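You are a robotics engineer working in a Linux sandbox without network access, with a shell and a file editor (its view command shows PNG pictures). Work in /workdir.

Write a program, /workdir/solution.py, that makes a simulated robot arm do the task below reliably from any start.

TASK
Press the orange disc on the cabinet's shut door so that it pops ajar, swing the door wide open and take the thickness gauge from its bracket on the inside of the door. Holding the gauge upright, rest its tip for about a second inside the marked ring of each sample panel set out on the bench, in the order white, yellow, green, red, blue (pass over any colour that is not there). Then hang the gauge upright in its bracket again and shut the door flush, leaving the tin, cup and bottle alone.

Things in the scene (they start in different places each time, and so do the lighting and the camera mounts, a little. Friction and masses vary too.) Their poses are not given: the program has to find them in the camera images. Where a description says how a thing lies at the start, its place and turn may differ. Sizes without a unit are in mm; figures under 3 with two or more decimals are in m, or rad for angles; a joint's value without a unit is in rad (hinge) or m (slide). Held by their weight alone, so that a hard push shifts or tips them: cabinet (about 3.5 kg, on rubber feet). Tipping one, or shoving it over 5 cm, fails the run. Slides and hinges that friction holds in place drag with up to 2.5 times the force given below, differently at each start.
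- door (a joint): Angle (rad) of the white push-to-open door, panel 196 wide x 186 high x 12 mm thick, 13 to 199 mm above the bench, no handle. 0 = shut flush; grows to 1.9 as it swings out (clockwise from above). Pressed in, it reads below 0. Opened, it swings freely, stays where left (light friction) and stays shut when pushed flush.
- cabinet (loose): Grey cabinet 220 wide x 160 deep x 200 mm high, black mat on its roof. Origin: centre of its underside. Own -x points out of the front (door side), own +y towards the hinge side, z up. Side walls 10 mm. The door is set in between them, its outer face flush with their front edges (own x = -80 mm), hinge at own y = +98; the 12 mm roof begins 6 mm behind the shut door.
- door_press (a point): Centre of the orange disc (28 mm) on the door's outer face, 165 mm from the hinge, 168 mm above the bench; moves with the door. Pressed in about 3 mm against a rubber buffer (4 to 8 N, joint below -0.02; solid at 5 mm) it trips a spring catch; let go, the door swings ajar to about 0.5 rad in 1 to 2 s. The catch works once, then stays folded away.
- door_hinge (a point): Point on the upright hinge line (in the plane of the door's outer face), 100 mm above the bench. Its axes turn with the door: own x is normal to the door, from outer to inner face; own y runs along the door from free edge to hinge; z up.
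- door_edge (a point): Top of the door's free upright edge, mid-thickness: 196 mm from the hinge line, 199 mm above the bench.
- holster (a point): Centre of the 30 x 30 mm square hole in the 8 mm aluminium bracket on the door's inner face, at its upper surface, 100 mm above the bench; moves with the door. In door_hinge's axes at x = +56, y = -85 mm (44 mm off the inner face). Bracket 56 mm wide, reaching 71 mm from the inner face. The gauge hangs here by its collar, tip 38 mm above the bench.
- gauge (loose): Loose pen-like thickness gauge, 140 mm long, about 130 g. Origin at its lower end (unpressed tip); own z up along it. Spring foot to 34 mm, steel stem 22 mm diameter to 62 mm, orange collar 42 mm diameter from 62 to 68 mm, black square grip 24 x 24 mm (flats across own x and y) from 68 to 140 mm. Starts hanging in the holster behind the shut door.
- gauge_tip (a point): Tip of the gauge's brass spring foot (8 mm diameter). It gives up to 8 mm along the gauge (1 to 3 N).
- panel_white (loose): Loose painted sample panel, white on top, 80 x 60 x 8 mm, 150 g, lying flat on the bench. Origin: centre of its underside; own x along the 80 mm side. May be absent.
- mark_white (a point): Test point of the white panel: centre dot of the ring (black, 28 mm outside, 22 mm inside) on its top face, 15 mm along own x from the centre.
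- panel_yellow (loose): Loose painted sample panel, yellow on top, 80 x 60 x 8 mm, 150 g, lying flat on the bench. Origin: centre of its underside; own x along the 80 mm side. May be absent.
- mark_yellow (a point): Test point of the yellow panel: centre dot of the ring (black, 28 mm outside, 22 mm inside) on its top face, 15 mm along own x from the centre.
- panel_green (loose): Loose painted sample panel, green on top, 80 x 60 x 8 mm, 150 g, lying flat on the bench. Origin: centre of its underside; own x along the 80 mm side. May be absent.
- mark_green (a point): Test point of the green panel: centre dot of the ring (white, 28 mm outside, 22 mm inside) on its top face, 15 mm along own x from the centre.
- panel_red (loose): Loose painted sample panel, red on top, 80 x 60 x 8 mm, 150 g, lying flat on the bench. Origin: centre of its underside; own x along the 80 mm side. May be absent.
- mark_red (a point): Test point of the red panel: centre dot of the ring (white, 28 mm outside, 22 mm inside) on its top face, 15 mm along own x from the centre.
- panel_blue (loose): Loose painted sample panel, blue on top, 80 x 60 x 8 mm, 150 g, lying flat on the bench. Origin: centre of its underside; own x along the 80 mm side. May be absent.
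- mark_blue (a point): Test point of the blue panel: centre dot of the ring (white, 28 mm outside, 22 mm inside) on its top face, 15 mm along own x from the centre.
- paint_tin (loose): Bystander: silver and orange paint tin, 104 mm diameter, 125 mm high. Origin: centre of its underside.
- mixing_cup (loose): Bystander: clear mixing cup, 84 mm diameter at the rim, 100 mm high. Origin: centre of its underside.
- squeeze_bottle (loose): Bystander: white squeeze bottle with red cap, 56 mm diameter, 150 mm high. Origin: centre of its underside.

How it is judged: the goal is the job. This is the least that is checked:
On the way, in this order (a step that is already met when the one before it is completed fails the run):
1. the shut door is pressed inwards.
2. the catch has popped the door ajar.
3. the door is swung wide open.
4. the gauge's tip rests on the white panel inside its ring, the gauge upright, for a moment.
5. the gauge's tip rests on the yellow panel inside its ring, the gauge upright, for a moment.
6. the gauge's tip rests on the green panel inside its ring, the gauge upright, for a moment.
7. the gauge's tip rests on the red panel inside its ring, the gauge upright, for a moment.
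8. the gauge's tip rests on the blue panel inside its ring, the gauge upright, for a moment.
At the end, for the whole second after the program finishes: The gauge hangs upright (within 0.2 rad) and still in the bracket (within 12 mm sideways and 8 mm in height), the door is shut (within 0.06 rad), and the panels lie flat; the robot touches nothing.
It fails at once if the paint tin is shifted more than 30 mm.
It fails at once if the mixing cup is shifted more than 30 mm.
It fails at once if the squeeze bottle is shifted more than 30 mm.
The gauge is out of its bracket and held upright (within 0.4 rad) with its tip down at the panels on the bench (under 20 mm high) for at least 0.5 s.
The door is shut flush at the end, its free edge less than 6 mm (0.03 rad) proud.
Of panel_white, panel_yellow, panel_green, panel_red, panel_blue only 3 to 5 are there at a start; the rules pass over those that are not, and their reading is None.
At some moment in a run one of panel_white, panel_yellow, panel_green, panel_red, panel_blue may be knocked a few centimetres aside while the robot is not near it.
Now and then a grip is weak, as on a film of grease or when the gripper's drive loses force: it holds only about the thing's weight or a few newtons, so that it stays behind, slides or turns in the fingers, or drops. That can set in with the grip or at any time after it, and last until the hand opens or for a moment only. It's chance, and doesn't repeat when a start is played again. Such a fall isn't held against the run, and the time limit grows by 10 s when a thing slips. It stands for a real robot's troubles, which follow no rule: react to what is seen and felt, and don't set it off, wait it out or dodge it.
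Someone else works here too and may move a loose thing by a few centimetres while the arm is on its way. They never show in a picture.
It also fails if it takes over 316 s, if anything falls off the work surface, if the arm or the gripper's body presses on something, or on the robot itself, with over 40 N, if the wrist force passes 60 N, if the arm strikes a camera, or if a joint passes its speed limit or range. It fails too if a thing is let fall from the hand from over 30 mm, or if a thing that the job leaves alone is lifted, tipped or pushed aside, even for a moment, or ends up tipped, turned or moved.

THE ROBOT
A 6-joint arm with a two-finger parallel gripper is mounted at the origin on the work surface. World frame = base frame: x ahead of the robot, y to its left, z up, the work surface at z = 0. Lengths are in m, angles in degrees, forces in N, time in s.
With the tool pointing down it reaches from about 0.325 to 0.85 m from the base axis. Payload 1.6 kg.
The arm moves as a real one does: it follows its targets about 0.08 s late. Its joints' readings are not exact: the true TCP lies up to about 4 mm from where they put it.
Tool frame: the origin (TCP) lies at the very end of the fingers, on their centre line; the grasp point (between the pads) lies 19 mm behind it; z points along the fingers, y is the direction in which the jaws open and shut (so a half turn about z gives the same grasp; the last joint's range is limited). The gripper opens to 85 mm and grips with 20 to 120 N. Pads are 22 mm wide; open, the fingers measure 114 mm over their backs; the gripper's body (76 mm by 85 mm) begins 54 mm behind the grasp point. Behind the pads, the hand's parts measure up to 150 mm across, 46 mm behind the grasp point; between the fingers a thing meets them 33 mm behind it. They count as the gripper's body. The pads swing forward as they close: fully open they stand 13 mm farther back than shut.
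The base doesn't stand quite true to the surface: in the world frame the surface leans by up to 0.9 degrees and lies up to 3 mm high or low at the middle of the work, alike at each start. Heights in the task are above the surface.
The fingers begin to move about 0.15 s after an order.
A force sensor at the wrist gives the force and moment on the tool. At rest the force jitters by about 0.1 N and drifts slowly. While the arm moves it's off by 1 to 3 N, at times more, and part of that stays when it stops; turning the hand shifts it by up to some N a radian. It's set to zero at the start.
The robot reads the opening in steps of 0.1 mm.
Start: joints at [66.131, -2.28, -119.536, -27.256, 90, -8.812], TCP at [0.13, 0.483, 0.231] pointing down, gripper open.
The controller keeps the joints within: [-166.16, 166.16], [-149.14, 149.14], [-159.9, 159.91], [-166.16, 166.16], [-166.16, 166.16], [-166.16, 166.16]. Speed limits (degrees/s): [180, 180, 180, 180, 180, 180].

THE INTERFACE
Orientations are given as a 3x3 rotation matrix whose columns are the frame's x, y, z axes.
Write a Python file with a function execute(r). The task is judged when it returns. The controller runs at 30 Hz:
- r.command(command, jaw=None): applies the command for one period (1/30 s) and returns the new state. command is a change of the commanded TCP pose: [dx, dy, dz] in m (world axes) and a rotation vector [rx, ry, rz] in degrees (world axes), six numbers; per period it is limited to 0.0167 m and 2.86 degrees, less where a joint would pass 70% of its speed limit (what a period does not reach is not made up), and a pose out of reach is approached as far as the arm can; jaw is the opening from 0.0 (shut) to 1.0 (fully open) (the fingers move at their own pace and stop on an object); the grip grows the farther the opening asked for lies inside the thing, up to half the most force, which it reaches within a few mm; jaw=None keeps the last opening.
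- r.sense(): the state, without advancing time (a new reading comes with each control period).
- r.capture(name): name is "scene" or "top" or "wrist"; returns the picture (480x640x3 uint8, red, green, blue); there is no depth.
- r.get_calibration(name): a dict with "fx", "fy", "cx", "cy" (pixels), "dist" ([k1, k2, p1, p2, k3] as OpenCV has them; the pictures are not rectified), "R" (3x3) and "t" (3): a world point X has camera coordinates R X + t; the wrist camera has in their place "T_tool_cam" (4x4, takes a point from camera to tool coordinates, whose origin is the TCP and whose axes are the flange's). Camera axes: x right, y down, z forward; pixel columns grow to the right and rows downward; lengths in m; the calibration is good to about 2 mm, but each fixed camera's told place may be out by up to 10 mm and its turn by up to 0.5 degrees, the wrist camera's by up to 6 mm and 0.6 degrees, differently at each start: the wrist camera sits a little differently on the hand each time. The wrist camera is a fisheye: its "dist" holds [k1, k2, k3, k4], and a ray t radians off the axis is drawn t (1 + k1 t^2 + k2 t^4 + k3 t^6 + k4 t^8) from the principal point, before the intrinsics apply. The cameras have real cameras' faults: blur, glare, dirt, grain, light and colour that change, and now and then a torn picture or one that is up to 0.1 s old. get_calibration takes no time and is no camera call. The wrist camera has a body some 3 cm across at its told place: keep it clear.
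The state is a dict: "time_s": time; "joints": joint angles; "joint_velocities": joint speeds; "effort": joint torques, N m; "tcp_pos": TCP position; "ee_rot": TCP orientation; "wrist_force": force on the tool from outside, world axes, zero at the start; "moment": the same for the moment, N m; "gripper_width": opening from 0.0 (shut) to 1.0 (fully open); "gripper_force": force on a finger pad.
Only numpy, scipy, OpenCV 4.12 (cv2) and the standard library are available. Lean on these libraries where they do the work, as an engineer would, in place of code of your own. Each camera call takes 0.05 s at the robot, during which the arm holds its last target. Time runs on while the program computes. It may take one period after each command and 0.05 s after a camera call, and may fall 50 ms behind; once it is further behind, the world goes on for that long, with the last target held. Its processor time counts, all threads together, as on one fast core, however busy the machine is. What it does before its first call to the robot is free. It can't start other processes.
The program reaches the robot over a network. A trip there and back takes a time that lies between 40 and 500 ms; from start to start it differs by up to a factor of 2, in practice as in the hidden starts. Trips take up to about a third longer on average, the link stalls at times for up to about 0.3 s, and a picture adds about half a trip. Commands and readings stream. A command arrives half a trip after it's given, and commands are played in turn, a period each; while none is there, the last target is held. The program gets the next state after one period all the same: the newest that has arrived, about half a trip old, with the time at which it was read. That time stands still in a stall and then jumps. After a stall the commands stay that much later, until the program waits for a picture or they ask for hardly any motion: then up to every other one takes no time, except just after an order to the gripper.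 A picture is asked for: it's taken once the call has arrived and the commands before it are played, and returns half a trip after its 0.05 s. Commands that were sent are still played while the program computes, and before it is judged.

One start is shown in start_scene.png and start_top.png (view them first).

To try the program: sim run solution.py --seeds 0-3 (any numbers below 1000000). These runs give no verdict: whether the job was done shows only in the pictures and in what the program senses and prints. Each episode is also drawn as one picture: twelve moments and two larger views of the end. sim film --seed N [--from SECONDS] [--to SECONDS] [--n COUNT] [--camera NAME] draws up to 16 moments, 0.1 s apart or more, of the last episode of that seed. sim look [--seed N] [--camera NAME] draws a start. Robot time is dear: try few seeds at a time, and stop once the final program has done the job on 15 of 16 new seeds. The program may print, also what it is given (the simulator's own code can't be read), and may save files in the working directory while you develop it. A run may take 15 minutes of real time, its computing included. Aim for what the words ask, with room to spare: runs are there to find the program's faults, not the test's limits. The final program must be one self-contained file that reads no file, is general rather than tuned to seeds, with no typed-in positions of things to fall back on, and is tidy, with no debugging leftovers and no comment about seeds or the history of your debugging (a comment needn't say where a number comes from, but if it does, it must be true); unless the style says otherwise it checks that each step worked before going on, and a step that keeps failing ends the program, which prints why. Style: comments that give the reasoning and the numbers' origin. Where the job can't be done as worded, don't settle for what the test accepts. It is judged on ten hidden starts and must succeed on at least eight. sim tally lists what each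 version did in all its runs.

View /workdir/start_scene.png

View /workdir/start_top.png

```bash
cd /workdir; ls -la; sim --help; sim run --help; sim look --help; sim film --help; nproc; python -c "import matplotlib, PIL"
```

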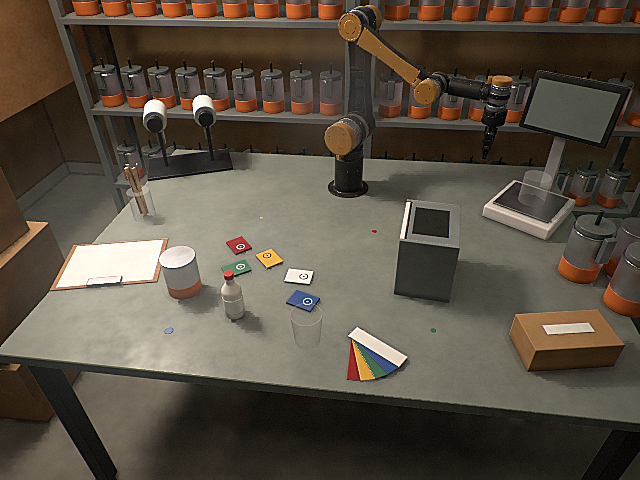

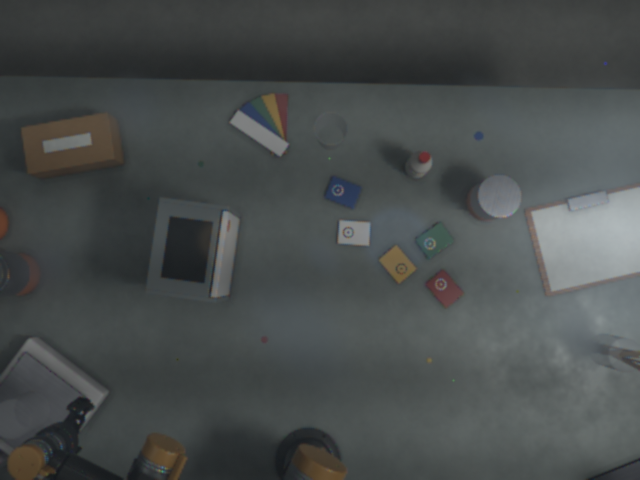

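```text
total 756
drwxr-xr-x  3 agent agent   4096 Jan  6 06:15 .
drwxr-xr-x 23 root  root    4096 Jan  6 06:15 ..
drwxr-xr-x  2 agent agent   4096 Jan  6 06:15 pics
-rw-r--r--  1 agent agent 517366 Jan  1  1970 start_scene.png
-rw-r--r--  1 agent agent 241065 Jan  1  1970 start_top.png
usage: sim [-h] {run,look,film,tally} ...

positional arguments:
  {run,look,film,tally}

options:
  -h, --help            show this help message and exit
usage: sim run [-h] [--seeds SEEDS] [--film] program

positional arguments:
  program

options:
  -h, --help     show this help message and exit
  --seeds SEEDS
  --film
usage: sim look [-h] [--seed SEED] [--camera CAMERA]

options:
  -h, --help       show this help message and exit
  --seed SEED
  --camera CAMERA
usage: sim film [-h] [--seed SEED] [--from START] [--to STOP] [--n N]
                [--camera CAMERA]

options:
  -h, --help       show this help message and exit
  --seed SEED
  --from START
  --to STOP
  --n N
  --camera CAMERA
4
Traceback (most recent call last):
  File "<string>", line 1, in <module>
    import matplotlib, PIL
ModuleNotFoundError: No module named 'matplotlib'
```

```bash
cd /workdir; for s in 0 1 2 3 4 5 6 7 8 9 10 11; do sim look --seed $s --camera top; done; sim look --seed 0 --camera wrist; sim look --seed 0; ls pics; sim tally; python -c "import cv2,scipy,sys;print(cv2.__version__,scipy.__version__,sys.version)"
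```

```text
picture: /workdir/pics/look_1.png
picture: /workdir/pics/look_2.png
picture: /workdir/pics/look_3.png
picture: /workdir/pics/look_4.png
picture: /workdir/pics/look_5.png
picture: /workdir/pics/look_6.png
picture: /workdir/pics/look_7.png
picture: /workdir/pics/look_8.png
picture: /workdir/pics/look_9.png
picture: /workdir/pics/look_10.png
picture: /workdir/pics/look_11.png
picture: /workdir/pics/look_12.png
picture: /workdir/pics/look_13.png
picture: /workdir/pics/look_14.png
look_1.png
look_10.png
look_11.png
look_12.png
look_13.png
look_14.png
look_2.png
look_3.png
look_4.png
look_5.png
look_6.png
look_7.png
look_8.png
look_9.png
no runs yet
4.12.0 1.16.1 3.13.15 (main, Aug  5 2026, 12:25:43) [GCC 15.3.0]
```

```bash
cd /workdir; cat > mont.py <<'E'
import cv2,sys,numpy as np
def mont(files,out,cols=3,sc=1):
    ims=[cv2.imread(f) if isinstance(f,str) else f for f in files]
    ims=[cv2.resize(i,None,fx=sc,fy=sc) for i in ims]
    while len(ims)%cols: ims.append(ims[0]*0)
    cv2.imwrite(out,np.vstack([np.hstack(ims[i:i+cols]) for i in range(0,len(ims),cols)]))
if __name__=='__main__': mont(sys.argv[3:],sys.argv[1],int(sys.argv[2]))
E
python mont.py m1.png 3 pics/look_{1..6}.png; python mont.py m2.png 3 pics/look_{7..12}.png;python mont.py m3.png 2 pics/look_{13,14}.png
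```

View /workdir/m1.png

View /workdir/m2.png

View /workdir/m3.png

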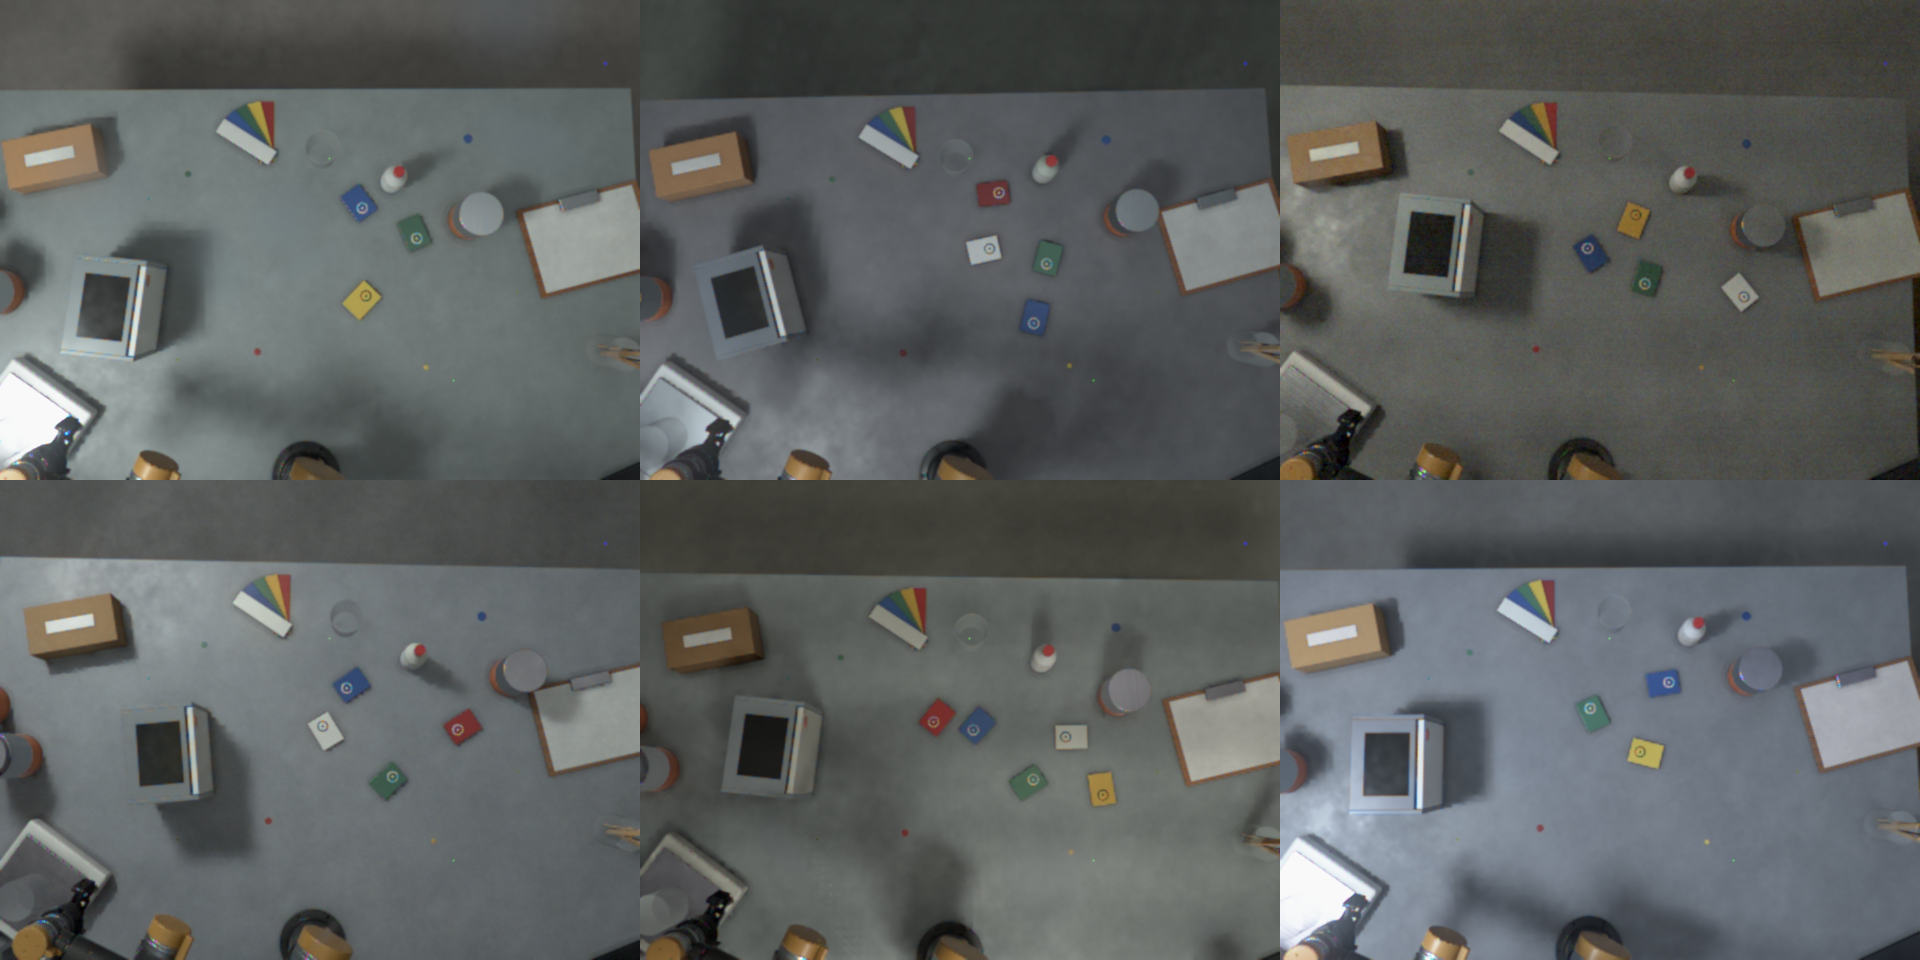

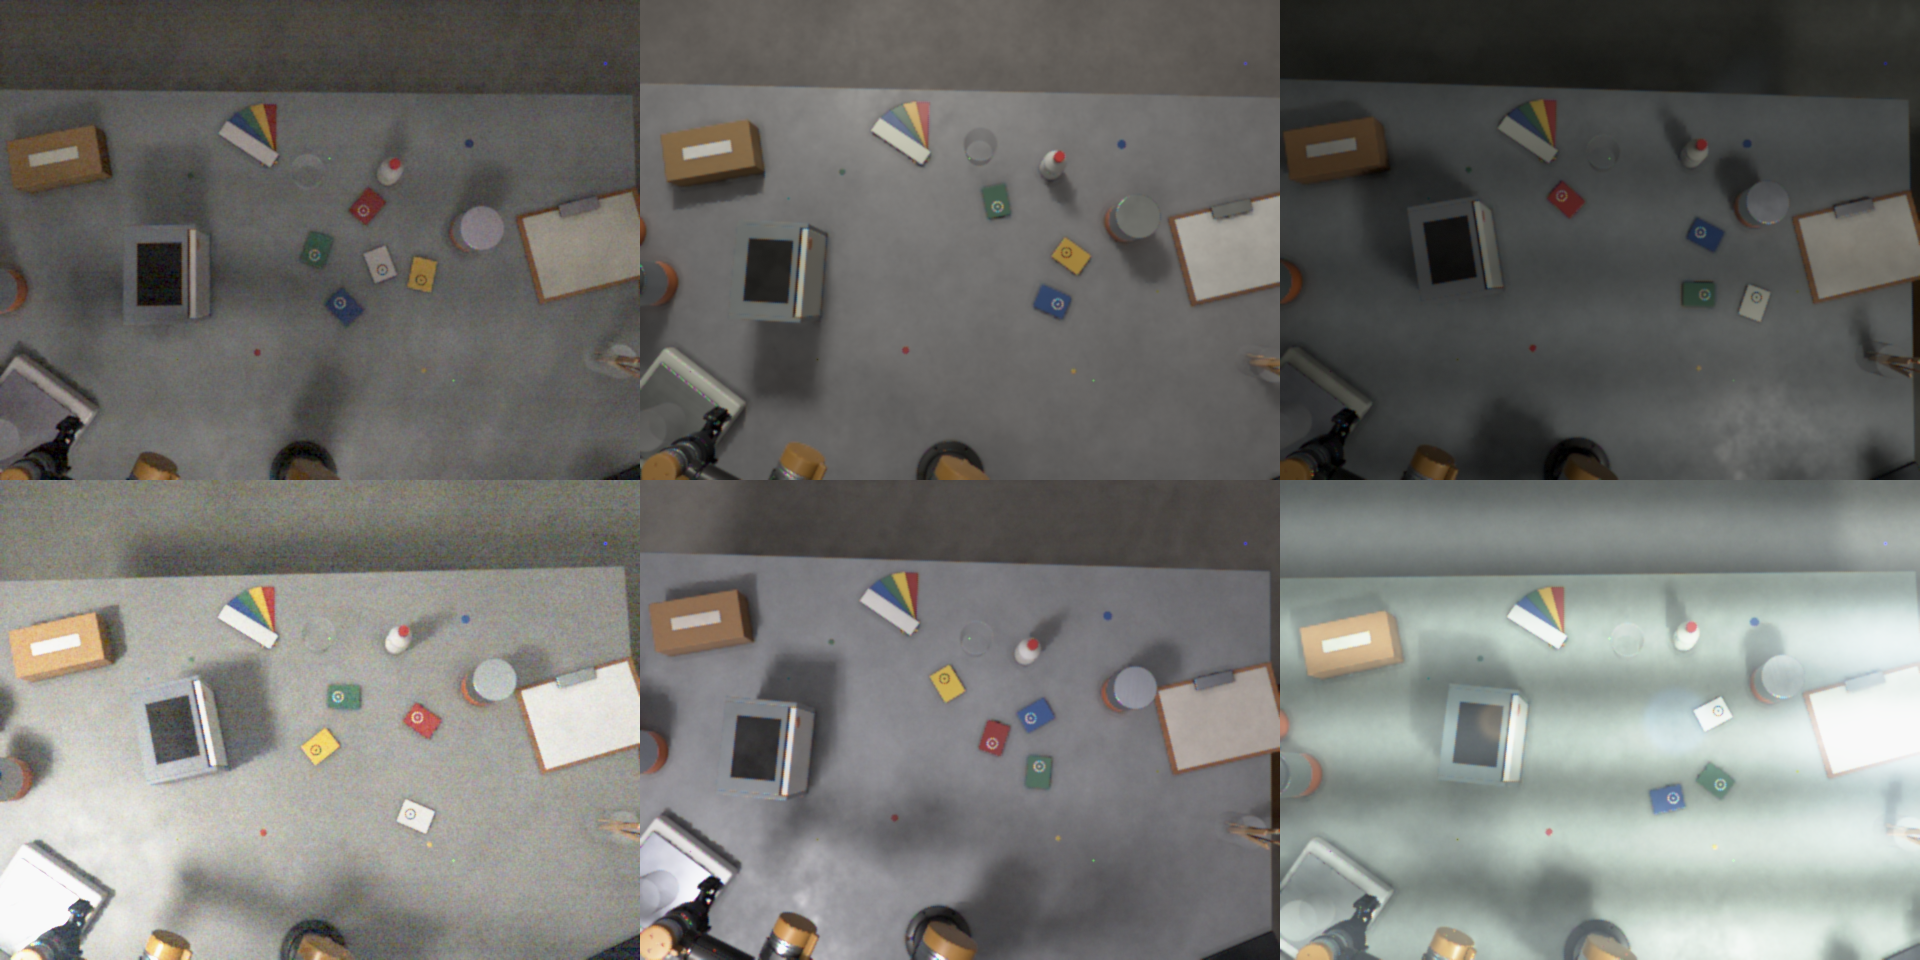

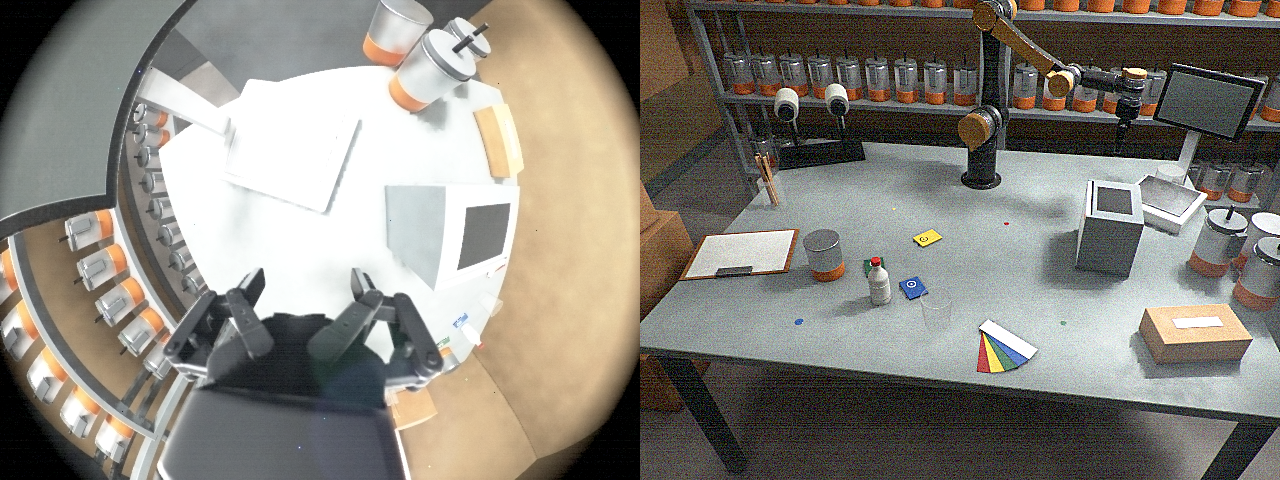

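```bash
cd /workdir; mkdir -p d; cat > p0.py <<'E'
import numpy as np, cv2, pickle
from scipy.spatial.transform import Rotation as Rot
np.set_printoptions(precision=4,suppress=True,linewidth=150)
def execute(r):
    cal={n:r.get_calibration(n) for n in ('scene','top','wrist')}
    print(cal); s=r.sense(); print(s)
    ims={n:r.capture(n) for n in cal}
    log=[]
    for i in range(60):
        s=r.command([0,0,0.003 if i<30 else 0,0,0,0]); log.append(s)
        if i%3==0: print(i,s['time_s'],np.array(s['tcp_pos']),np.array(s['wrist_force']))
    pickle.dump((cal,ims,log),open('d/p0.pkl','wb'))
E
sim run p0.py --seeds 0
```

```text
seed 0: ran (4.35 s)
  peaks (forces smoothed over 0.04 s; joint_speed as a share of its limit): {'wrist_N': 0.96, 'joint_speed': 0.09}
  printed:
    {'scene': {'fx': 460.74666666666667, 'fy': 460.88666666666666, 'cx': 322.03999999999996, 'cy': 240.0533333333333, 'dist': array([0., 0., 0., 0., 0.]), 'R': array([[-0.1242,  0.9922,  0.0139],
           [ 0.5959,  0.0858, -0.7984],
           [-0.7934, -0.0909, -0.6019]]), 't': array([ 0.0688, -0.2311,  1.8896])}, 'top': {'fx': 608.8266666666666, 'fy': 608.3066666666666, 'cx': 312.3933333333334, 'cy': 233.68666666666664, 'dist': array([0., 0., 0., 0., 0.]), 'R': array([[-0.0102, -0.9999, -0.0028],
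           [-0.996 ,  0.0104, -0.0889],
           [ 0.089 ,  0.0019, -0.996 ]]), 't': array([-0.0111,  0.5983,  1.4967])}, 'wrist': {'fx': 152.5, 'fy': 152.2, 'cx': 320.5, 'cy': 237.15, 'dist': array([ 0.1013, -0.0175,  0.    ,  0.    ]), 'T_tool_cam': array([[-0.0005, -0.9556, -0.2948,  0.0752],
           [ 1.    , -0.0005,  0.0001,  0.0148],
           [-0.0002, -0.2948,  0.9556, -0.1428],
           [ 0.    ,  0.    ,  0.    ,  1.    ]])}}
    {'time_s': 0.0, 'joints': array([  66.196 ,   -2.2794, -119.538 ,  -27.1229,   90.0914,   -8.8145]), 'joint_velocities': array([ 0.0322, -0.0268, -0.0355,  0.0181, -0.0491, -0.0075]), 'effort': array([ -0.0404, -19.8754,  19.6567,  -4.3273,  -0.0152,   0.017 ]), 'tcp_pos': array([0.1288, 0.4826, 0.2308]), 'ee_rot': array([[ 0.2586,  0.966 , -0.0024],
           [ 0.966 , -0.2586, -0.0015],
           [-0.0021, -0.0019, -1.    ]]), 'wrist_force': array([0., 0., 0.]), 'moment': array([-0.    , -0.0004,  0.0003]), 'gripper_force': 0.0, 'gripper_width': 1.000327868852459}
    0 0.8917 [0.1288 0.4827 0.2308] [ 0.0933 -0.0742  0.0997]
    3 1.0083 [0.1288 0.4826 0.2309] [ 0.0398 -0.0243 -0.1179]
    6 1.1083 [0.1288 0.4825 0.2315] [ 0.0619  0.0495 -1.3308]
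    9 1.2083 [0.129  0.483  0.2394] [ 0.3334  0.395  -0.0618]
    12 1.3083 [0.1291 0.4831 0.2481] [-0.6811  0.1224 -0.3157]
    15 1.4083 [0.1292 0.483  0.2557] [ 0.0182  0.4525 -0.6327]
    18 1.4833 [0.1294 0.483  0.2622] [-0.0112  0.177   0.0671]
    21 1.6083 [0.1296 0.483  0.2735] [0.036  0.5727 0.1562]
    24 1.7083 [0.1297 0.4829 0.2825] [ 0.1985  0.1745 -0.133 ]
    27 1.8083 [0.1298 0.4829 0.2915] [-0.1152  0.2658 -0.3776]
    30 1.9 [0.1299 0.4829 0.2997] [ 0.2187  0.0498 -0.1221]
    33 2.0167 [0.1299 0.4828 0.3102] [-0.073   0.0293  0.0001]
    36 2.1 [0.1299 0.4829 0.3177] [-0.1889 -0.0746  0.3796]
    39 2.1917 [0.13   0.4831 0.3218] [-0.1775  0.0535  0.292 ]
    42 2.3083 [0.1299 0.4828 0.3215] [-0.1319  0.1523 -0.2042]
    45 2.4083 [0.1299 0.4828 0.3215] [-0.037   0.0932 -0.2036]
    48 2.5083 [0.1299 0.4828 0.3215] [-0.2345  0.1212 -0.1788]
    51 2.6083 [0.1299 0.4828 0.3215] [ 0.0248  0.0946 -0.1941]
    54 2.7083 [0.1299 0.4828 0.3215] [-0.1236  0.0643 -0.0294]
    57 2.8083 [0.1299 0.4828 0.3215] [-0.0569  0.1746 -0.0478]
seed 0 drawn, picture: /workdir/pics/film_1_0.png
1 run
```

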